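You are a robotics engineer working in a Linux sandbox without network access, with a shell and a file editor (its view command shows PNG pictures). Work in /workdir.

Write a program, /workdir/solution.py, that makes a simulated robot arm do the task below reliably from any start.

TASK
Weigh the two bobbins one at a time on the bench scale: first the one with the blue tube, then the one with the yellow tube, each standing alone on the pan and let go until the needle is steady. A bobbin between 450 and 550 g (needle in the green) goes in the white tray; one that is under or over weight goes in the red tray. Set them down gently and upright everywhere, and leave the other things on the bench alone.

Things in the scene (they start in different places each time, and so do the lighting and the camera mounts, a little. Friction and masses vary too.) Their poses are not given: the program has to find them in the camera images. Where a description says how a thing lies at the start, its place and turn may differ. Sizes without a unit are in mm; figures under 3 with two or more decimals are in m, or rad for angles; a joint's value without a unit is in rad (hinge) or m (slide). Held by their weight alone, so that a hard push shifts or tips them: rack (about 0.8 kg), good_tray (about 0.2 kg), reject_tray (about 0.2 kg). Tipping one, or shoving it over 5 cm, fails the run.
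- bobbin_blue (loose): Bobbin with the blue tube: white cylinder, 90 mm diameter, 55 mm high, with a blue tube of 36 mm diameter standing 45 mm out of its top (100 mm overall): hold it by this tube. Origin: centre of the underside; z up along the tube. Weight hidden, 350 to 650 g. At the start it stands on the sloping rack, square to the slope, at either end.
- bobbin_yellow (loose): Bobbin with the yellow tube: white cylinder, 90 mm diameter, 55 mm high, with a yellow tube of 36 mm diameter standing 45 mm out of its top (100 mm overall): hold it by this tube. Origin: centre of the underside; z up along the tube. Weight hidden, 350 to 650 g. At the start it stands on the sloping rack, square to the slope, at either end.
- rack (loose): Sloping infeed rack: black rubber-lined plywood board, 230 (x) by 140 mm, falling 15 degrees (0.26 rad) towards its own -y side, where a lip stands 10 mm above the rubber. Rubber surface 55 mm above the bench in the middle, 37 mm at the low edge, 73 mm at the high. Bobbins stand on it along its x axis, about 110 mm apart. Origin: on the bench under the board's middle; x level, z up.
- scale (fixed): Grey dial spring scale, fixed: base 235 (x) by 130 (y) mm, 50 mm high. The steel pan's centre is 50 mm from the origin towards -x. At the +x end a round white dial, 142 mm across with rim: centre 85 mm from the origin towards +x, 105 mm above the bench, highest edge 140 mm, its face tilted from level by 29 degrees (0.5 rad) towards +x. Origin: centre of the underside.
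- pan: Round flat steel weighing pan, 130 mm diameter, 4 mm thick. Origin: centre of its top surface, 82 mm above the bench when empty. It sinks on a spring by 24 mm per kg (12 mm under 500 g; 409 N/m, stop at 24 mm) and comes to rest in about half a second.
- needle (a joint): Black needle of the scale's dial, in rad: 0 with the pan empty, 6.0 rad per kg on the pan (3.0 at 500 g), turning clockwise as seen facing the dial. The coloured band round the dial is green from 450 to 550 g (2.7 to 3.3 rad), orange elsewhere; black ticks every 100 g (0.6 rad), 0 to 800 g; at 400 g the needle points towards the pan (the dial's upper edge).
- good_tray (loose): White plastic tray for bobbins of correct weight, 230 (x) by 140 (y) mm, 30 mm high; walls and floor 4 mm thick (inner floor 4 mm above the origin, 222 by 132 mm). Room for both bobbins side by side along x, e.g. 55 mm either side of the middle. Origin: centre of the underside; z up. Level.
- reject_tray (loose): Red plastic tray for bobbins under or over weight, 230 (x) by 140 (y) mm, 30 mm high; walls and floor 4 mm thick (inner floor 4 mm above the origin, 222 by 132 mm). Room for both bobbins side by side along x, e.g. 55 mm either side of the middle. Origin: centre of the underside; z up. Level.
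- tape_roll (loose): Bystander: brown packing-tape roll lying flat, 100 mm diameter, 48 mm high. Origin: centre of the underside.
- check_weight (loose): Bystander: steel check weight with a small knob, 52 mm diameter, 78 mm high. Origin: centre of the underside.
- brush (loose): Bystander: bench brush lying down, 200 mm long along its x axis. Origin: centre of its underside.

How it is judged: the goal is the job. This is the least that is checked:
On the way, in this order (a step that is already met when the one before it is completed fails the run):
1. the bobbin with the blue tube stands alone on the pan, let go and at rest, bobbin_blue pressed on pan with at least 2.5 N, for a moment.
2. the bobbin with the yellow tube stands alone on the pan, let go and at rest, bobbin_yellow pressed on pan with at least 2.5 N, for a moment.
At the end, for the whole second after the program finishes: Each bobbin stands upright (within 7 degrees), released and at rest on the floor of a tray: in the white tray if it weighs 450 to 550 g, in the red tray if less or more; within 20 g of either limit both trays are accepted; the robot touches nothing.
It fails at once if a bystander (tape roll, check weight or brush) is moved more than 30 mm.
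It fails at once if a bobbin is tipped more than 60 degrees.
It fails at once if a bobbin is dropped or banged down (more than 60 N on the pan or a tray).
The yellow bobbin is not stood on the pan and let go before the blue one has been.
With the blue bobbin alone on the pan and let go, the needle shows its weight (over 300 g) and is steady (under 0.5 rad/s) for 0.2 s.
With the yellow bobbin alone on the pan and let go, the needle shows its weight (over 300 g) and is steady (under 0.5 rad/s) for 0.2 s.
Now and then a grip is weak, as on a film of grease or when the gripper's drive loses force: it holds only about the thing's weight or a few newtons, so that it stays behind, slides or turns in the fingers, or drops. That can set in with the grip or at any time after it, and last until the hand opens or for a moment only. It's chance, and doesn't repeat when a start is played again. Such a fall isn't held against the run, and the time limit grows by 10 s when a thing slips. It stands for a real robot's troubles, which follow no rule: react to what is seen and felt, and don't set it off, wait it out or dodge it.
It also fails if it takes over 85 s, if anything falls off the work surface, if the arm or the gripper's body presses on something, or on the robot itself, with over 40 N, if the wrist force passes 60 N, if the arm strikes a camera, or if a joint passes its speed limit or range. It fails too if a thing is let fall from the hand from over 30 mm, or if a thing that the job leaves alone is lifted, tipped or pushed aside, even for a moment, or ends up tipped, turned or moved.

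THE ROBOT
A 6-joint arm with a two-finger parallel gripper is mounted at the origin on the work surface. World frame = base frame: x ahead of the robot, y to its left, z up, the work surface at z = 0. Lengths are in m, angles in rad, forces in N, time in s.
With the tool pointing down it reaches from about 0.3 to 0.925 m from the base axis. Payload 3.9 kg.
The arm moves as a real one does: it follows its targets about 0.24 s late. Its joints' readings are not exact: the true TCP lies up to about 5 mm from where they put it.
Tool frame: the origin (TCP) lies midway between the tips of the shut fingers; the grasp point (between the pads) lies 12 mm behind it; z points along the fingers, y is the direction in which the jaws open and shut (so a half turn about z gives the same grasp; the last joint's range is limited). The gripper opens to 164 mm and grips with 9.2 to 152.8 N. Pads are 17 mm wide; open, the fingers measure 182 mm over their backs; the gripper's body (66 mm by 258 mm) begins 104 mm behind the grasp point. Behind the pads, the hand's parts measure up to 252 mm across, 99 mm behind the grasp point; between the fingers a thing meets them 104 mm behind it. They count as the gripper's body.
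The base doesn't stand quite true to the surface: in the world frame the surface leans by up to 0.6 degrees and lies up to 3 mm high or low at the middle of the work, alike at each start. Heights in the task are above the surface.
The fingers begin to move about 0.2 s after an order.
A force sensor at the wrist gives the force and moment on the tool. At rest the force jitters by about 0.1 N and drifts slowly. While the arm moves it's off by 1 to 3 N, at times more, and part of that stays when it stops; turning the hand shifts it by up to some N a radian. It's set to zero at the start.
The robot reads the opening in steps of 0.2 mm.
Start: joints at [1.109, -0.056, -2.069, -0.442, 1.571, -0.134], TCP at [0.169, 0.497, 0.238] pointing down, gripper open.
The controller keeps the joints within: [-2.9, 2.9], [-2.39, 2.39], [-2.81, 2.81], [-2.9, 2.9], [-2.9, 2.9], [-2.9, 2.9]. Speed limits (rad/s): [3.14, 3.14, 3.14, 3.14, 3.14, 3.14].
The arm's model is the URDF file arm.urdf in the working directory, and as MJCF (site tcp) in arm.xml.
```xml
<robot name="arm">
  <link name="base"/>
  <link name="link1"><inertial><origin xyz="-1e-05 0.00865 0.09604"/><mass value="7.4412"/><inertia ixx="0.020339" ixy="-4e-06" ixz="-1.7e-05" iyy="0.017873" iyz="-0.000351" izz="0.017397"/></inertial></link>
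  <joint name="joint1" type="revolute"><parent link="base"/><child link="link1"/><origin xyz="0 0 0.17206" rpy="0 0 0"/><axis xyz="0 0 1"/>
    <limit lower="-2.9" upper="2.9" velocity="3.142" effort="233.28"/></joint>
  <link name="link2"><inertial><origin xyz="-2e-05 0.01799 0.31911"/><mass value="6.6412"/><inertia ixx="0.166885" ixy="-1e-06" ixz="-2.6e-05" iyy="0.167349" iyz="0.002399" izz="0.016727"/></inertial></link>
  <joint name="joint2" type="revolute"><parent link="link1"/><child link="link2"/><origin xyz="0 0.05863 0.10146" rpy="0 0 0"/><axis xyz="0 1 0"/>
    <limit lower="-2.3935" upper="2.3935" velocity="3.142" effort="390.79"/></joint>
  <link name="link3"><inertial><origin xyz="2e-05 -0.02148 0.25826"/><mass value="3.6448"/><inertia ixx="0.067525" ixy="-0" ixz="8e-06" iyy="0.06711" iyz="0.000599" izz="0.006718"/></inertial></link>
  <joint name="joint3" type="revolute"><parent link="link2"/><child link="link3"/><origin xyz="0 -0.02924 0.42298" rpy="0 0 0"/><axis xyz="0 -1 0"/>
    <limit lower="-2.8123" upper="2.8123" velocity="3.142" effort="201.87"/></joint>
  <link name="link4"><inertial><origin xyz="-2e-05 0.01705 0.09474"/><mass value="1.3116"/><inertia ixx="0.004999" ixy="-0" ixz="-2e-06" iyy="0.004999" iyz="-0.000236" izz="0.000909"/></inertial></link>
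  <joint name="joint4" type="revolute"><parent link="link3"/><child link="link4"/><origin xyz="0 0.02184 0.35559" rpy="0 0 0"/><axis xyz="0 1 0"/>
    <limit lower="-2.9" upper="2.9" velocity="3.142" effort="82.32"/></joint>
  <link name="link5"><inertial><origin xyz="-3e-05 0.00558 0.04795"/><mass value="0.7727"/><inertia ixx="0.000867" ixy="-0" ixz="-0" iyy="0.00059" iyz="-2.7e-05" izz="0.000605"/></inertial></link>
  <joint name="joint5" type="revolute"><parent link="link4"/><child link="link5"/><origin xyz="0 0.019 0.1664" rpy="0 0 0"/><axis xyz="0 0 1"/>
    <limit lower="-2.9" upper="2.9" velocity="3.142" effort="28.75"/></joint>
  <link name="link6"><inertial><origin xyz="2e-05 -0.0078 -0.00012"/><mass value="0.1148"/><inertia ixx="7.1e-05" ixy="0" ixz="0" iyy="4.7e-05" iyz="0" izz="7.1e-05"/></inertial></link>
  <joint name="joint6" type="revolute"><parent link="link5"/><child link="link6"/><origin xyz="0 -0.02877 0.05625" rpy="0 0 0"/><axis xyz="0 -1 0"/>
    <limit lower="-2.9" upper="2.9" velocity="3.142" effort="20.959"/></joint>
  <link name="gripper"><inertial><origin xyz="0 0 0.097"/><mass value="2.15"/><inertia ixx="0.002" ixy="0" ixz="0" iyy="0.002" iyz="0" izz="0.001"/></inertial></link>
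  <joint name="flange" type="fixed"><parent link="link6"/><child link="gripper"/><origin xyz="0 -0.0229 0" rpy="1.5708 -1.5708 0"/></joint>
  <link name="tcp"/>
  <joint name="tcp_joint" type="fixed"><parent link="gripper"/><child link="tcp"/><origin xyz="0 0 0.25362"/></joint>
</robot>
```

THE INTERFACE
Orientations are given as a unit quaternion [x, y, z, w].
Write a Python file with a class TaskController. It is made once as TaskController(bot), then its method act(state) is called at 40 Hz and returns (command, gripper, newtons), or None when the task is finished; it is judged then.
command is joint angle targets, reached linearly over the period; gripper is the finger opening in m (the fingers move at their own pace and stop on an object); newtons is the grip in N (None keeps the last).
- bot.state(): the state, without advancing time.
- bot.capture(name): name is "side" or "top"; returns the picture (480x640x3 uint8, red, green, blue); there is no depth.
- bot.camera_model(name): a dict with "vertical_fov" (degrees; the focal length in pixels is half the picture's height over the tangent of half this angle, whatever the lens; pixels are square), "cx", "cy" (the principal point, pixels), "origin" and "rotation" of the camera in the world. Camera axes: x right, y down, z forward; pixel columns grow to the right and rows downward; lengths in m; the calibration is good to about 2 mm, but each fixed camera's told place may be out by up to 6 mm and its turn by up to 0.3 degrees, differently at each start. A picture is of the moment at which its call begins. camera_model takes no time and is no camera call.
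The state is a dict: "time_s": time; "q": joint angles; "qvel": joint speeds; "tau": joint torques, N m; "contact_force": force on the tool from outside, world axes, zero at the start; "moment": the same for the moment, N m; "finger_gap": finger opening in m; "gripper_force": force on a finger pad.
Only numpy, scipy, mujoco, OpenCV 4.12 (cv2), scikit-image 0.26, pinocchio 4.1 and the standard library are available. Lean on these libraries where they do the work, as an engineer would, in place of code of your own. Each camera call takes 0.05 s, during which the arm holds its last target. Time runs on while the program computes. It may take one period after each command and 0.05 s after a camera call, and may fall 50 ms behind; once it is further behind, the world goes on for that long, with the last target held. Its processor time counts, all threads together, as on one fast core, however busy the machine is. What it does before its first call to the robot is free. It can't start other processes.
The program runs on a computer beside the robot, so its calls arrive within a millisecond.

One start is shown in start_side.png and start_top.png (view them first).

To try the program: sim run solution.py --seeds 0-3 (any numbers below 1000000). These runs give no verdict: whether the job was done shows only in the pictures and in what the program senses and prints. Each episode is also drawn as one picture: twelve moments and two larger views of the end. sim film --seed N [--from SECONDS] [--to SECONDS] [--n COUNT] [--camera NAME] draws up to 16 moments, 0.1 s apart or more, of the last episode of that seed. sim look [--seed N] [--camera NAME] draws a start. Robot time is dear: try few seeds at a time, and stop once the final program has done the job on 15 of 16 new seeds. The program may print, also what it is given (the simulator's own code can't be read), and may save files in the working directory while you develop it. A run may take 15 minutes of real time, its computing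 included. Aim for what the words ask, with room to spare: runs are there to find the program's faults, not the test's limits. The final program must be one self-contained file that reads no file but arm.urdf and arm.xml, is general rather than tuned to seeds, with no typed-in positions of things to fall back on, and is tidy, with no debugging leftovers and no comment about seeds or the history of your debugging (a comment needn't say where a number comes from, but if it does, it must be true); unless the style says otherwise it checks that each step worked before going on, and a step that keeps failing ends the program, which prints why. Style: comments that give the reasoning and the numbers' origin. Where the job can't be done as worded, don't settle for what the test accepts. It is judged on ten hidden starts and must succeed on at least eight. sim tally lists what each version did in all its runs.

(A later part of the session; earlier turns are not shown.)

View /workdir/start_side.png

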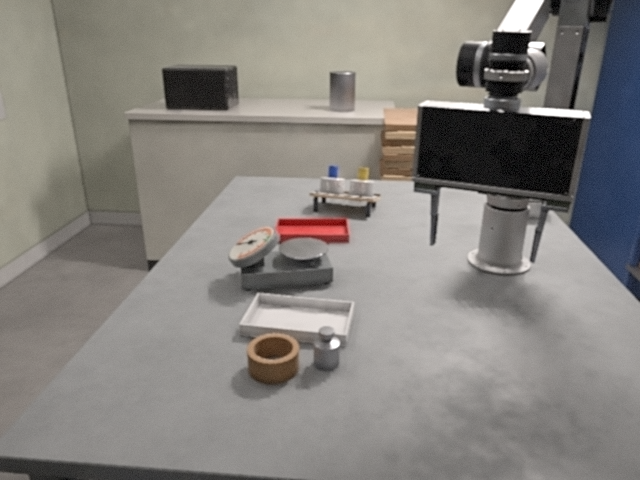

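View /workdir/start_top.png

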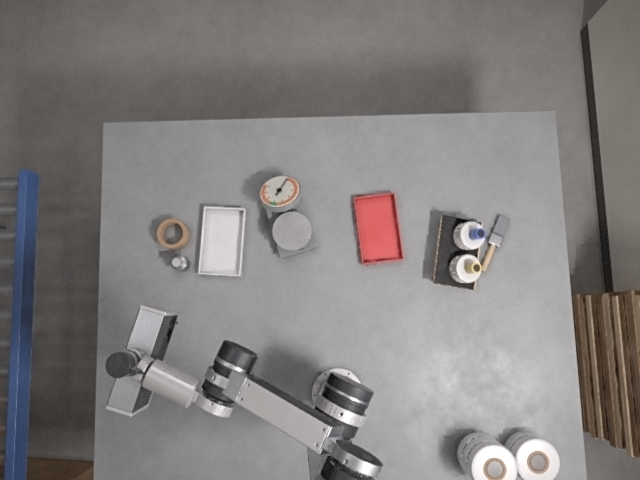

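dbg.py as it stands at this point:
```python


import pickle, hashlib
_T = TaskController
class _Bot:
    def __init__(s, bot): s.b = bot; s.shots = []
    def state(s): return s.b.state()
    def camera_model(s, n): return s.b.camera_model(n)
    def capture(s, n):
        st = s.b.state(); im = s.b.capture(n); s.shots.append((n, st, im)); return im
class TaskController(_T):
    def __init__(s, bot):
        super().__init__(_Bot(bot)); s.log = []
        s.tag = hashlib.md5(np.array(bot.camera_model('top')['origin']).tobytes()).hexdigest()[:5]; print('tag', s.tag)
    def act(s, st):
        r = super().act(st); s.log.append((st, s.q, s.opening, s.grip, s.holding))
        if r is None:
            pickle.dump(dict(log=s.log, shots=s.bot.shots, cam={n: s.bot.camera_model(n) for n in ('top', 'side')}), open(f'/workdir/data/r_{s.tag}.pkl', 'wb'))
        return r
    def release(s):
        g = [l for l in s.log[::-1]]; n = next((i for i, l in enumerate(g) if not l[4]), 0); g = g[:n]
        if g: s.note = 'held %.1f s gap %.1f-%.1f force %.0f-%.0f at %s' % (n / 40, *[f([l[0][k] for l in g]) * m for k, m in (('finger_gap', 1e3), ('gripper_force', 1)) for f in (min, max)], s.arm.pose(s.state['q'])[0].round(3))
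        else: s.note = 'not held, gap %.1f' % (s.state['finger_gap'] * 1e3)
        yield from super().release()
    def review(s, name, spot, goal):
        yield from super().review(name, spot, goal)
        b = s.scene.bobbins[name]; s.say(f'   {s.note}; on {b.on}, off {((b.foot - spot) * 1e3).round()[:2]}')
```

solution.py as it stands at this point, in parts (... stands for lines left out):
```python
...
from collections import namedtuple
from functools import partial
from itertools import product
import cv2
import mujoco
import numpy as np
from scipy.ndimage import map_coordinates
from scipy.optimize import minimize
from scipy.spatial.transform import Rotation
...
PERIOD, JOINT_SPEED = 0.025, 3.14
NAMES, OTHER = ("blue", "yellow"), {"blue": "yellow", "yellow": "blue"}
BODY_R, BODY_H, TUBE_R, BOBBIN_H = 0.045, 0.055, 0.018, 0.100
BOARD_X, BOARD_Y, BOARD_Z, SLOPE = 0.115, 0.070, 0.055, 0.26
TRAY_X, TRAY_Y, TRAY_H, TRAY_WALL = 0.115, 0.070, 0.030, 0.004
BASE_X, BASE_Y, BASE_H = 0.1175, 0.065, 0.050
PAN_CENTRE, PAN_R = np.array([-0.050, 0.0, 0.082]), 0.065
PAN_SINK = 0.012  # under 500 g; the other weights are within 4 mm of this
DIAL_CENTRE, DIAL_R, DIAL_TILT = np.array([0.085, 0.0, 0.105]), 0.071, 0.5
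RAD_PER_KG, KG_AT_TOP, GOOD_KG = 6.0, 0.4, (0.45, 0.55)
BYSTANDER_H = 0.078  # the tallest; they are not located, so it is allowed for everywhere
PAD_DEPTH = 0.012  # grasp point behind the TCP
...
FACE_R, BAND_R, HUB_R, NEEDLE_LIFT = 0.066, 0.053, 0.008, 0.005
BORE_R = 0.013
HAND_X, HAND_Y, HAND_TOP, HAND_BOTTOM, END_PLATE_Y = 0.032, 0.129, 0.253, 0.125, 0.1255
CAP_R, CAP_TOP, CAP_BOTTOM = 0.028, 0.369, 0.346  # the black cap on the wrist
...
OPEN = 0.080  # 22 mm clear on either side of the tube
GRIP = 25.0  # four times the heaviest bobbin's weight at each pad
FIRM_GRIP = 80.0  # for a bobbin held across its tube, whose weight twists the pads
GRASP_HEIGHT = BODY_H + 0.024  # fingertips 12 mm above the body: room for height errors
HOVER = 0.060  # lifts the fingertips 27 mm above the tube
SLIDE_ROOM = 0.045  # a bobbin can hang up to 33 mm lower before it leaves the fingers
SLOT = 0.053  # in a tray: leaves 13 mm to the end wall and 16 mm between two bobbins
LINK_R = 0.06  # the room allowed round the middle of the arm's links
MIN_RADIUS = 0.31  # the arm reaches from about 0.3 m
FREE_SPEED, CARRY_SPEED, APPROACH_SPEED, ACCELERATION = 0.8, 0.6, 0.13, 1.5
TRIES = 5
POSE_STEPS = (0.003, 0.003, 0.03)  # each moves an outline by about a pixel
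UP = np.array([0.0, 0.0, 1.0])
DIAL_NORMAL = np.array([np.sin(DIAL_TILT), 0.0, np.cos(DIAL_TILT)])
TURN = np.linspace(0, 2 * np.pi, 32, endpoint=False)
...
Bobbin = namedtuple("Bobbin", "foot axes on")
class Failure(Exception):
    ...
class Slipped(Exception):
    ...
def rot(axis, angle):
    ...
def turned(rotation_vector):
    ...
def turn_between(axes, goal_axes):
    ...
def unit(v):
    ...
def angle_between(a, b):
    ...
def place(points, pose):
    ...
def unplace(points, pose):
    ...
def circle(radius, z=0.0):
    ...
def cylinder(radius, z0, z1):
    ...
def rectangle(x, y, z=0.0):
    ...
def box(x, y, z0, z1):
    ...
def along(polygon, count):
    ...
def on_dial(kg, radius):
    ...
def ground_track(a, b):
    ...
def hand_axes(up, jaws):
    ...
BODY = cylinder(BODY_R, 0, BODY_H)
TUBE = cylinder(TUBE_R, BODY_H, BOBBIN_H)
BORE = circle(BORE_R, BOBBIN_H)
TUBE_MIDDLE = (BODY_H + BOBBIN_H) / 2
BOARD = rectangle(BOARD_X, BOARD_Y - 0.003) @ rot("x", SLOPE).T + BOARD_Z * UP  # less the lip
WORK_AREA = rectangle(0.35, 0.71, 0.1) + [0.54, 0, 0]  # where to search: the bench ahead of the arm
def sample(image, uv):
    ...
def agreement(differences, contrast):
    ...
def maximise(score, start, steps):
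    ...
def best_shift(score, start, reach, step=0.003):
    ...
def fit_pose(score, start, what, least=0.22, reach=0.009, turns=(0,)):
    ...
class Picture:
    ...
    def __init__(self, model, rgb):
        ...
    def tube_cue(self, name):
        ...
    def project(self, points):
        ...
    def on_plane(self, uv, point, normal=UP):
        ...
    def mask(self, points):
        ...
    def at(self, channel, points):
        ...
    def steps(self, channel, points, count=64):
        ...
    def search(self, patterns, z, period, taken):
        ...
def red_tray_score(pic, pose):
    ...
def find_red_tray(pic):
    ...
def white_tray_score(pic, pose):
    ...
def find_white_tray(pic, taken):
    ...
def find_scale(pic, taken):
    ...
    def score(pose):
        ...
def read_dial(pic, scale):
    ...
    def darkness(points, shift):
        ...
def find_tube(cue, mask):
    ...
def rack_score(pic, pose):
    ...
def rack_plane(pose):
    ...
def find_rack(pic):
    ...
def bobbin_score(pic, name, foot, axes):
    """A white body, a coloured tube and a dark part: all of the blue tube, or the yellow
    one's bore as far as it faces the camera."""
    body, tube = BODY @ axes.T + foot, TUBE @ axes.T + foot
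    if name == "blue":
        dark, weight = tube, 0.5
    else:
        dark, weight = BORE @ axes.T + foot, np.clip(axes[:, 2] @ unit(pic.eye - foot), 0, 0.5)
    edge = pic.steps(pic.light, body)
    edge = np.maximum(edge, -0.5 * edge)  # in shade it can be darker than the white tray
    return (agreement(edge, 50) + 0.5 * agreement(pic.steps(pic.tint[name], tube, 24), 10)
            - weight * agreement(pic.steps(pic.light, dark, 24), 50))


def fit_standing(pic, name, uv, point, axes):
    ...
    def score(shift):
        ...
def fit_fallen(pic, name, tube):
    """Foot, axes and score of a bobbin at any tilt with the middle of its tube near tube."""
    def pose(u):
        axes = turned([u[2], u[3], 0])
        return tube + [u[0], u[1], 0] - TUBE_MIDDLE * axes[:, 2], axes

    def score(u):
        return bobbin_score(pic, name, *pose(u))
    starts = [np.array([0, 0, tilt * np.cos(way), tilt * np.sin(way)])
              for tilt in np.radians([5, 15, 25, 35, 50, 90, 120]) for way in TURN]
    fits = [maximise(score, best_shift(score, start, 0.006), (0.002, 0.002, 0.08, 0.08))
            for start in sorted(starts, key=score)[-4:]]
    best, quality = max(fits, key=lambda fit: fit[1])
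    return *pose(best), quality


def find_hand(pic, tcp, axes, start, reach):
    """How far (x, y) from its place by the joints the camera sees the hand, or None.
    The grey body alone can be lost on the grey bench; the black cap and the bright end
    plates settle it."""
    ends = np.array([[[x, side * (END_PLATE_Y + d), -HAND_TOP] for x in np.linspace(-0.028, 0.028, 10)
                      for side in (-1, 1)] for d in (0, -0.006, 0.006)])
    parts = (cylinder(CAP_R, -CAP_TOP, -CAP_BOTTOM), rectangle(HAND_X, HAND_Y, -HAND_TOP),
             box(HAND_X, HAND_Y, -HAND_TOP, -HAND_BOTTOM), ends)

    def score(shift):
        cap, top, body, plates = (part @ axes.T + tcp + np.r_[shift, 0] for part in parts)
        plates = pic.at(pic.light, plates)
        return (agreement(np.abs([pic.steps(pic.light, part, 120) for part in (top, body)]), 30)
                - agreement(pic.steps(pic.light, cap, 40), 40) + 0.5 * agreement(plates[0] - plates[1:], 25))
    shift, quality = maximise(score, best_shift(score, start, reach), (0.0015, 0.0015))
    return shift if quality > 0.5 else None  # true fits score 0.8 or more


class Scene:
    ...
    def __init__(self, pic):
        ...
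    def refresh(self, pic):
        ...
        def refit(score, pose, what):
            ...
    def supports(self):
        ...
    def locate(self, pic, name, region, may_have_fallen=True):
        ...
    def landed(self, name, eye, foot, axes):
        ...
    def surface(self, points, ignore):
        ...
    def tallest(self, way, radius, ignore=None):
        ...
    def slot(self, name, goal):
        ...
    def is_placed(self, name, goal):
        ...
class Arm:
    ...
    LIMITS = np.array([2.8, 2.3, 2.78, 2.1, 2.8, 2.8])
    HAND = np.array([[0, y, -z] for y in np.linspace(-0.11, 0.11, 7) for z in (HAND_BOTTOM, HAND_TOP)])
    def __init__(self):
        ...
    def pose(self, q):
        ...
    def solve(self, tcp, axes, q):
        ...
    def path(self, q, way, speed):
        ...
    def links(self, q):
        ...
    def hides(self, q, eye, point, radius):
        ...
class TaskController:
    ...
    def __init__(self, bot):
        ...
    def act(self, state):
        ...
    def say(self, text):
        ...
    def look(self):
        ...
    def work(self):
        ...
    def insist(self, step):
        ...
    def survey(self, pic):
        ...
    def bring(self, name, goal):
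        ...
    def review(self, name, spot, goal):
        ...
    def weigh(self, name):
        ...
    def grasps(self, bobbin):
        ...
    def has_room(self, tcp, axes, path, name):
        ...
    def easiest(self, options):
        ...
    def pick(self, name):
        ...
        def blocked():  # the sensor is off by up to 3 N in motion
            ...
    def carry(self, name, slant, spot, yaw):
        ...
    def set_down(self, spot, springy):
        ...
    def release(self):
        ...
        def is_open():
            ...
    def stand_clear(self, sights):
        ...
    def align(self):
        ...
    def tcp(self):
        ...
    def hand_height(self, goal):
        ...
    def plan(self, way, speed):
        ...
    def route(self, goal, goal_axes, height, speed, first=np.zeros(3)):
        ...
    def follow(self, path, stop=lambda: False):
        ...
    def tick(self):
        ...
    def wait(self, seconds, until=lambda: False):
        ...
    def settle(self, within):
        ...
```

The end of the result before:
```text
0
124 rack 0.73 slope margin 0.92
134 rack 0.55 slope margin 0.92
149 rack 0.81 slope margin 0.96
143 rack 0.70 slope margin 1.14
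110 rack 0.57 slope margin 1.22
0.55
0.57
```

```bash
cd /workdir; grep -o "feet.*" o.txt | tr -d '[],' | awk '{print $3; print $5}' | sort -n | sed -n '1p;$p'; sim run solution.py --seeds 111,115 | grep -v "printed\|drawn"
(cat solution.py dbg.py stage.py; echo "GOAL='red';PLAN=[('blue',('lie',0.72,0.28,1.57,1.1)),('yellow',('wall','red',0.083))]") > dev.py; sim run dev.py --seeds 10
```

```text
-22.0
-12.0
seed 111: ran (49.43 s, 2.28 s of it while the program computed)
  peaks (forces smoothed over 0.04 s; joint_speed as a share of its limit): {'wrist_N': 8.46, 'joint_speed': 0.55}
     13.0 s  the blue bobbin weighs 586 g: red tray
     36.0 s  the yellow bobbin weighs 403 g: red tray
     47.6 s  done: both bobbins stand in their trays
seed 115: ran (45.82 s, 2.44 s of it while the program computed)
  peaks (forces smoothed over 0.04 s; joint_speed as a share of its limit): {'wrist_N': 7.67, 'joint_speed': 0.52}
     12.2 s  the blue bobbin weighs 401 g: red tray
     34.1 s  the yellow bobbin weighs 511 g: white tray
     44.2 s  done: both bobbins stand in their trays
2 run
seed 10: stopped at 85.00 s: out of time (85.0 s, 13.32 s of it while the program computed)
  peaks (forces smoothed over 0.04 s; joint_speed as a share of its limit): {'wrist_N': 7.42, 'joint_speed': 0.54}
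  printed:
    tag ce213
     20.0 s  the blue bobbin is at [0.716 0.318 0.033], tilted 50 degrees
     20.0 s     held 8.1 s gap 35.0-35.6 force 25-80 at [0.72  0.29  0.066]; on None, off [268. 505.]
     20.0 s  staged ('lie', 0.72, 0.28, 1.57, 1.1) -> None axis [-0.32 -0.69  0.65]
     27.2 s  the blue bobbin is not in the fingers
     31.8 s  the blue bobbin is at [0.716 0.318 0.032], tilted 49 degrees
     31.8 s     not held, gap 0.5; on None, off [179. 718.]
     39.0 s  the blue bobbin is not in the fingers
     43.8 s  the blue bobbin is at [0.716 0.319 0.032], tilted 49 degrees
     43.8 s     not held, gap 0.5; on None, off [179. 718.]
     51.1 s  the blue bobbin is not in the fingers
     60.5 s  the blue bobbin is at [0.716 0.318 0.033], tilted 50 degrees
     60.5 s     not held, gap 0.5; on None, off [178. 717.]
     67.8 s  the blue bobbin is not in the fingers
     72.3 s  the blue bobbin is at [0.716 0.318 0.032], tilted 49 degrees
     72.3 s     not held, gap 0.5; on None, off [178. 717.]
     79.5 s  the blue bobbin is not in the fingers
     84.1 s  the blue bobbin is at [0.716 0.319 0.033], tilted 50 degrees
     84.1 s     not held, gap 0.5; on None, off [179. 718.]
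     84.1 s  stopped: the blue bobbin did not get to its place (red) in 5 tries
seed 10 drawn, picture: /workdir/pics/film_90_10.png
1 run
```

```bash
cd /workdir; python - <<'E'
from solution import *
import pickle
D=pickle.load(open('data/r_ce213.pkl','rb'));pickle.dump(D,open('data/lie2.pkl','wb'));sh=D['shots'];S=Scene(Picture(D['cam']['top'],sh[0][2]))
st,im=[(st,im) for n,st,im in sh if 17<st['time_s']<21][-1]
pic=Picture(D['cam']['top'],im);b=S.locate(pic,'blue',WORK_AREA);print(b,bobbin_score(pic,'blue',b.foot,b.axes))
o=pic.project(b.foot).astype(int)-45;k=8
v=cv2.warpAffine(im[:,:,::-1],np.array([[k,0,-o[0]*k],[0,k,-o[1]*k]],float),(720,720),flags=cv2.INTER_CUBIC)
for P in(BODY,TUBE): cv2.polylines(v,[cv2.convexHull(((pic.project(P@b.axes.T+b.foot)-o)*k*16).astype(np.int32))],True,(0,255,0),1,cv2.LINE_AA,4)
cv2.imwrite('m.png',v)
E
```

View /workdir/m.png

```text
Traceback (most recent call last):
  File "<stdin>", line 5, in <module>
AttributeError: 'NoneType' object has no attribute 'foot'
```

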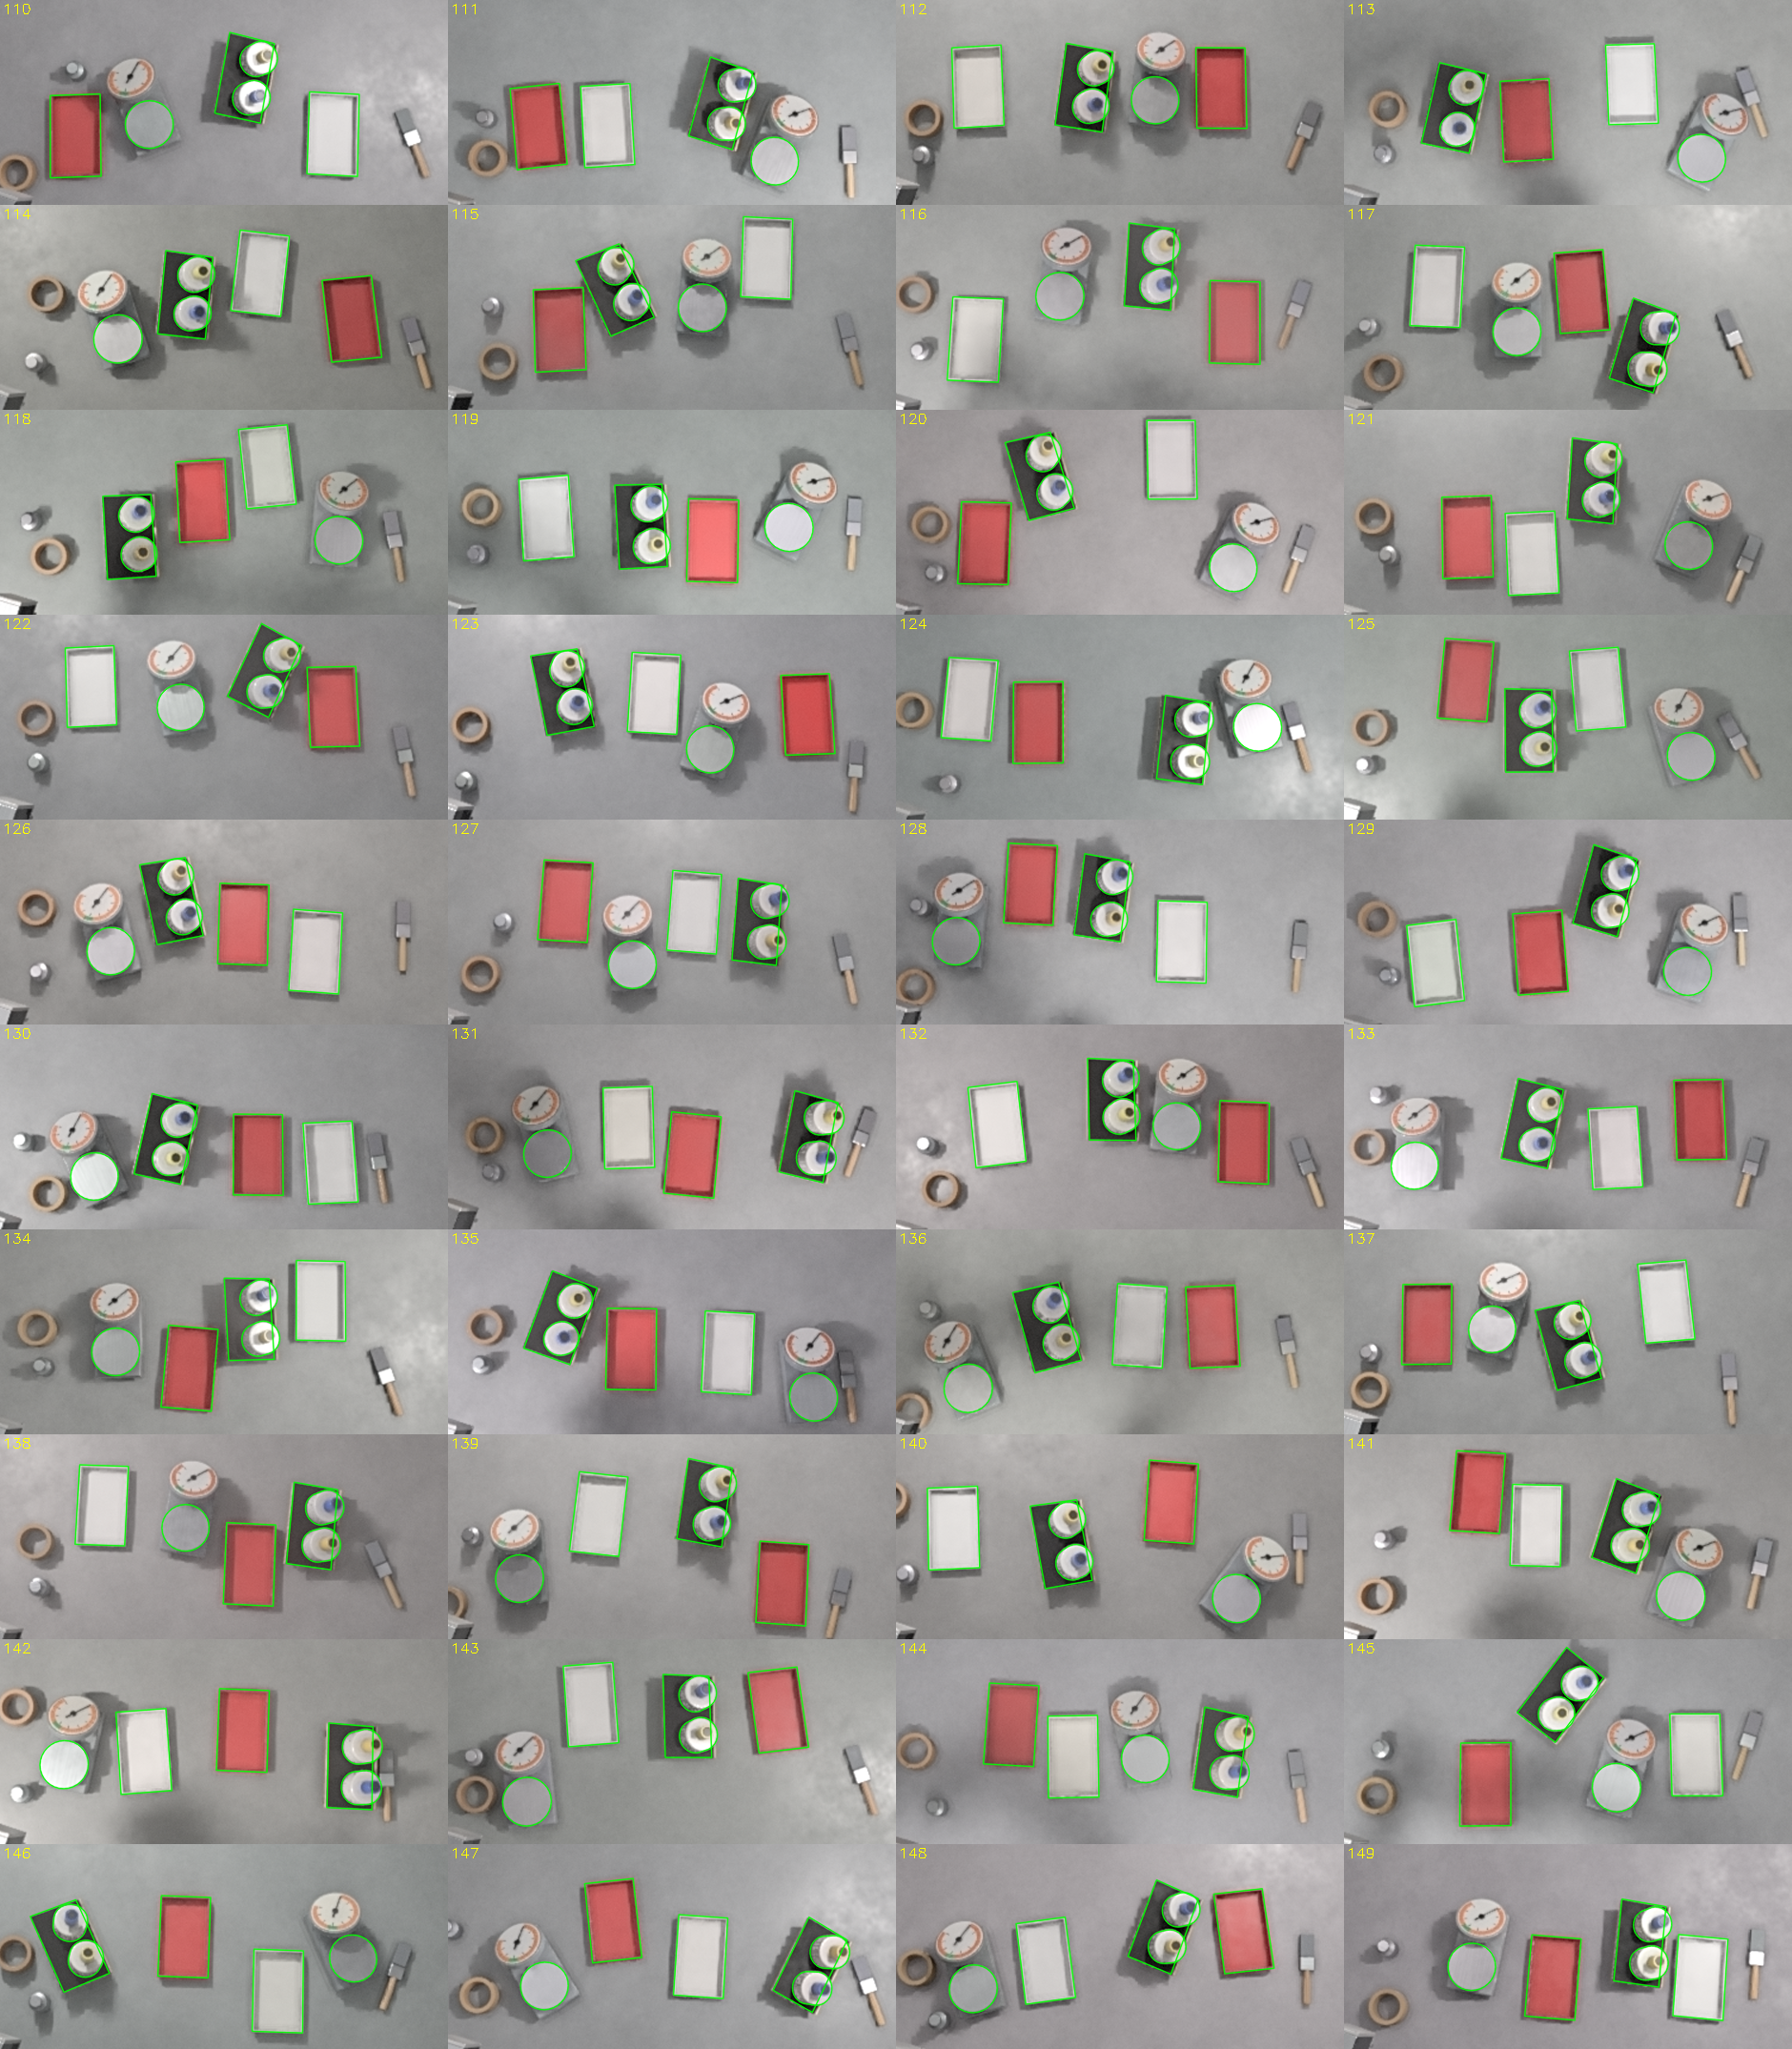

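```bash
cd /workdir; python -c "
import pickle;D=pickle.load(open('data/r_ce213.pkl','rb'));print([round(s[1]['time_s'],1) for s in D['shots']])"; sim film --seed 10 --from 19 --to 26.5 --n 4 --camera top
```

```text
[0.0, 3.6, 8.7, 13.0, 15.7, 19.9, 23.6, 28.2]
picture: /workdir/pics/part_1_10.png
```

View /workdir/pics/part_1_10.png

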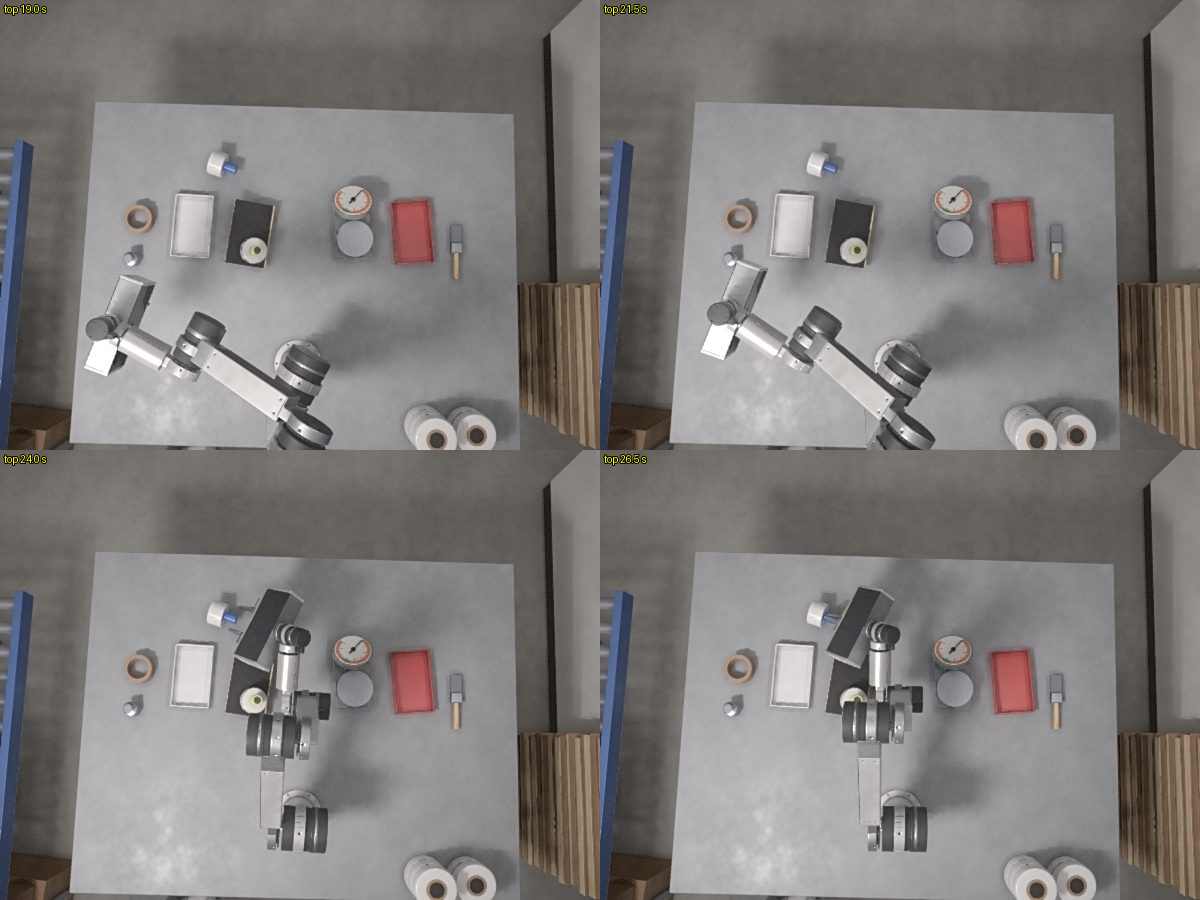

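```bash
cd /workdir; python - <<'E'
s=open('solution.py').read()
def rep(a,b):
    global s
    assert s.count(a)==1,(s.count(a),a); s=s.replace(a,b)
def block(a,b,new):
    global s
    i=s.index(a);j=s.index(b,i);s=s[:i]+new+s[j:]
rep('''    body, tube = BODY @ axes.T + foot, TUBE @ axes.T + foot
''','''    facing = axes[:, 2] @ unit(pic.eye - foot)
    # When the tube points away from the camera, the body's edge hides its root.
    hidden = (BODY_R - TUBE_R) * np.tan(np.arcsin(np.clip(-facing, 0, 0.8)))
    body, tube = BODY @ axes.T + foot, cylinder(TUBE_R, BODY_H + hidden, BOBBIN_H) @ axes.T + foot
''')
rep("np.clip(axes[:, 2] @ unit(pic.eye - foot), 0, 0.5)","np.clip(facing, 0, 0.5)")
block("    starts = [np.array([0, 0, tilt","def find_hand",'''    fits = []
    for degrees in ((5, 15), (25, 35, 50), (90,), (120,)):  # upright, leaning, lying, tube down
        starts = (np.array([0, 0, tilt * np.cos(way), tilt * np.sin(way)])
                  for tilt, way in product(np.radians(degrees), TURN))
        start = best_shift(score, max(starts, key=score), 0.009)
        u, quality = maximise(score, start, (0.002, 0.002, 0.08, 0.08))
        # Tilted towards the camera or away from it, the outline is much the same. Of two
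        # such poses the one that lies flat is by far the likelier to be at rest.
        lies_flat = abs(np.hypot(u[2], u[3]) - np.pi / 2) < 0.2
        fits.append((*pose(u), quality + 0.08 * lies_flat))
    return max(fits, key=lambda fit: fit[2])


''')
open('solution.py','w').write(s)
d=open('dbg.py').read().replace("if r is None:","if r is None or len(s.log) % 400 == 0:");open('dbg.py','w').write(d)
E
python t9.py | awk '{print $(NF-2), $0}' | grep '!!!'; python t9.py | awk '{print $12}' | sort -n | tail -4 | xargs
(cat solution.py dbg.py stage.py; echo "GOAL='red';PLAN=[('blue',('lie',0.72,0.28,1.57,1.1)),('yellow',('wall','red',0.083))]") > dev.py; sim run dev.py --seeds 10
```

```text
4 6 6 86
seed 10: ran (71.03 s, 8.36 s of it while the program computed)
  peaks (forces smoothed over 0.04 s; joint_speed as a share of its limit): {'wrist_N': 8.34, 'joint_speed': 0.57}
  printed:
    tag ce213
     20.5 s  the blue bobbin is at [0.723 0.342 0.049], tilted 95 degrees
     20.5 s     held 8.1 s gap 35.0-35.6 force 25-80 at [0.72  0.29  0.066]; on None, off [274. 529.]
     20.5 s  staged ('lie', 0.72, 0.28, 1.57, 1.1) -> None axis [-0.29 -0.95 -0.09]
     35.7 s     held 6.8 s gap 34.9-35.4 force 25-80 at [ 0.53  -0.408  0.073]; on red, off [-5. -8.]
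     53.3 s  the yellow bobbin is at [ 0.495 -0.323  0.024], tilted 35 degrees
     53.3 s     held 5.5 s gap 35.6-35.6 force 25-25 at [ 0.496 -0.32   0.1  ]; on None, off [  46. -136.]
     53.3 s  staged ('wall', 'red', 0.083) -> None axis [-0.04  0.57  0.82]
     68.7 s     held 6.1 s gap 35.6-35.6 force 25-25 at [ 0.433 -0.41   0.073]; on red, off [-2. -2.]
seed 10 drawn, picture: /workdir/pics/film_91_10.png
1 run
```

```bash
cd /workdir; python t9.py | awk '$12>8'; python t12.py | grep -c FAIL; awk 'length>120' solution.py; grep -n -i "seed\|debug" solution.py
```

```text
4569c 31.5 blue white pk 19 q 0.44 free 0.47 tilt 86 other 4 
0
```

```bash
cd /workdir; python - <<'E'
s=open('solution.py').read()
s=s.replace('''        fits.append((*pose(u), quality + 0.08 * lies_flat))
    return max(fits, key=lambda fit: fit[2])
''','''        fits.append((quality + 0.08 * lies_flat, *pose(u), quality))
    return max(fits, key=lambda fit: fit[0])[1:]
''')
open('solution.py','w').write(s)
E
python t9.py | awk '$12>8'; md5sum solution.py; sim run solution.py --seeds 200-207 | grep -v "printed\|drawn"
```

```text
4569c 31.5 blue white pk 19 q 0.44 free 0.39 tilt 86 other 4 
fca594e8a2d2d2be1f585cdc3bd88961  solution.py
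seed 200: ran (50.13 s, 4.43 s of it while the program computed)
  peaks (forces smoothed over 0.04 s; joint_speed as a share of its limit): {'wrist_N': 7.88, 'joint_speed': 0.52}
     14.7 s  the blue bobbin weighs 521 g: white tray
     37.5 s  the yellow bobbin weighs 533 g: white tray
     48.2 s  done: both bobbins stand in their trays
seed 201: ran (46.08 s, 3.67 s of it while the program computed)
  peaks (forces smoothed over 0.04 s; joint_speed as a share of its limit): {'wrist_N': 6.83, 'joint_speed': 0.41}
     13.6 s  the blue bobbin weighs 399 g: red tray
     34.9 s  the yellow bobbin weighs 483 g: white tray
     44.5 s  done: both bobbins stand in their trays
seed 202: ran (46.77 s, 4.44 s of it while the program computed)
  peaks (forces smoothed over 0.04 s; joint_speed as a share of its limit): {'wrist_N': 7.03, 'joint_speed': 0.46}
     13.8 s  the blue bobbin weighs 511 g: white tray
     35.5 s  the yellow bobbin weighs 359 g: red tray
     45.2 s  done: both bobbins stand in their trays
seed 203: ran (49.29 s, 5.09 s of it while the program computed)
  peaks (forces smoothed over 0.04 s; joint_speed as a share of its limit): {'wrist_N': 9.03, 'joint_speed': 0.55}
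     15.1 s  the blue bobbin weighs 634 g: red tray
     37.0 s  the yellow bobbin weighs 632 g: red tray
     47.2 s  done: both bobbins stand in their trays
seed 204: ran (53.3 s, 3.8 s of it while the program computed)
  peaks (forces smoothed over 0.04 s; joint_speed as a share of its limit): {'wrist_N': 8.7, 'joint_speed': 0.42}
     13.3 s  the blue bobbin weighs 385 g: red tray
     35.0 s  the yellow bobbin weighs 396 g: red tray
     38.8 s  the yellow bobbin is not in the fingers
     51.4 s  done: both bobbins stand in their trays
seed 205: ran (45.75 s, 2.88 s of it while the program computed)
  peaks (forces smoothed over 0.04 s; joint_speed as a share of its limit): {'wrist_N': 9.01, 'joint_speed': 0.54}
     12.8 s  the blue bobbin weighs 642 g: red tray
     33.5 s  the yellow bobbin weighs 371 g: red tray
     43.8 s  done: both bobbins stand in their trays
seed 206: ran (47.86 s, 4.93 s of it while the program computed)
  peaks (forces smoothed over 0.04 s; joint_speed as a share of its limit): {'wrist_N': 6.29, 'joint_speed': 0.39}
     14.2 s  the blue bobbin weighs 420 g: red tray
     35.9 s  the yellow bobbin weighs 402 g: red tray
     45.8 s  done: both bobbins stand in their trays
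seed 207: ran (53.44 s, 4.24 s of it while the program computed)
  peaks (forces smoothed over 0.04 s; joint_speed as a share of its limit): {'wrist_N': 8.03, 'joint_speed': 0.45}
     13.4 s  the blue bobbin weighs 550 g: red tray
     35.6 s  the yellow bobbin weighs 374 g: red tray
     39.3 s  the yellow bobbin is not in the fingers
     51.6 s  done: both bobbins stand in their trays
8 run
```

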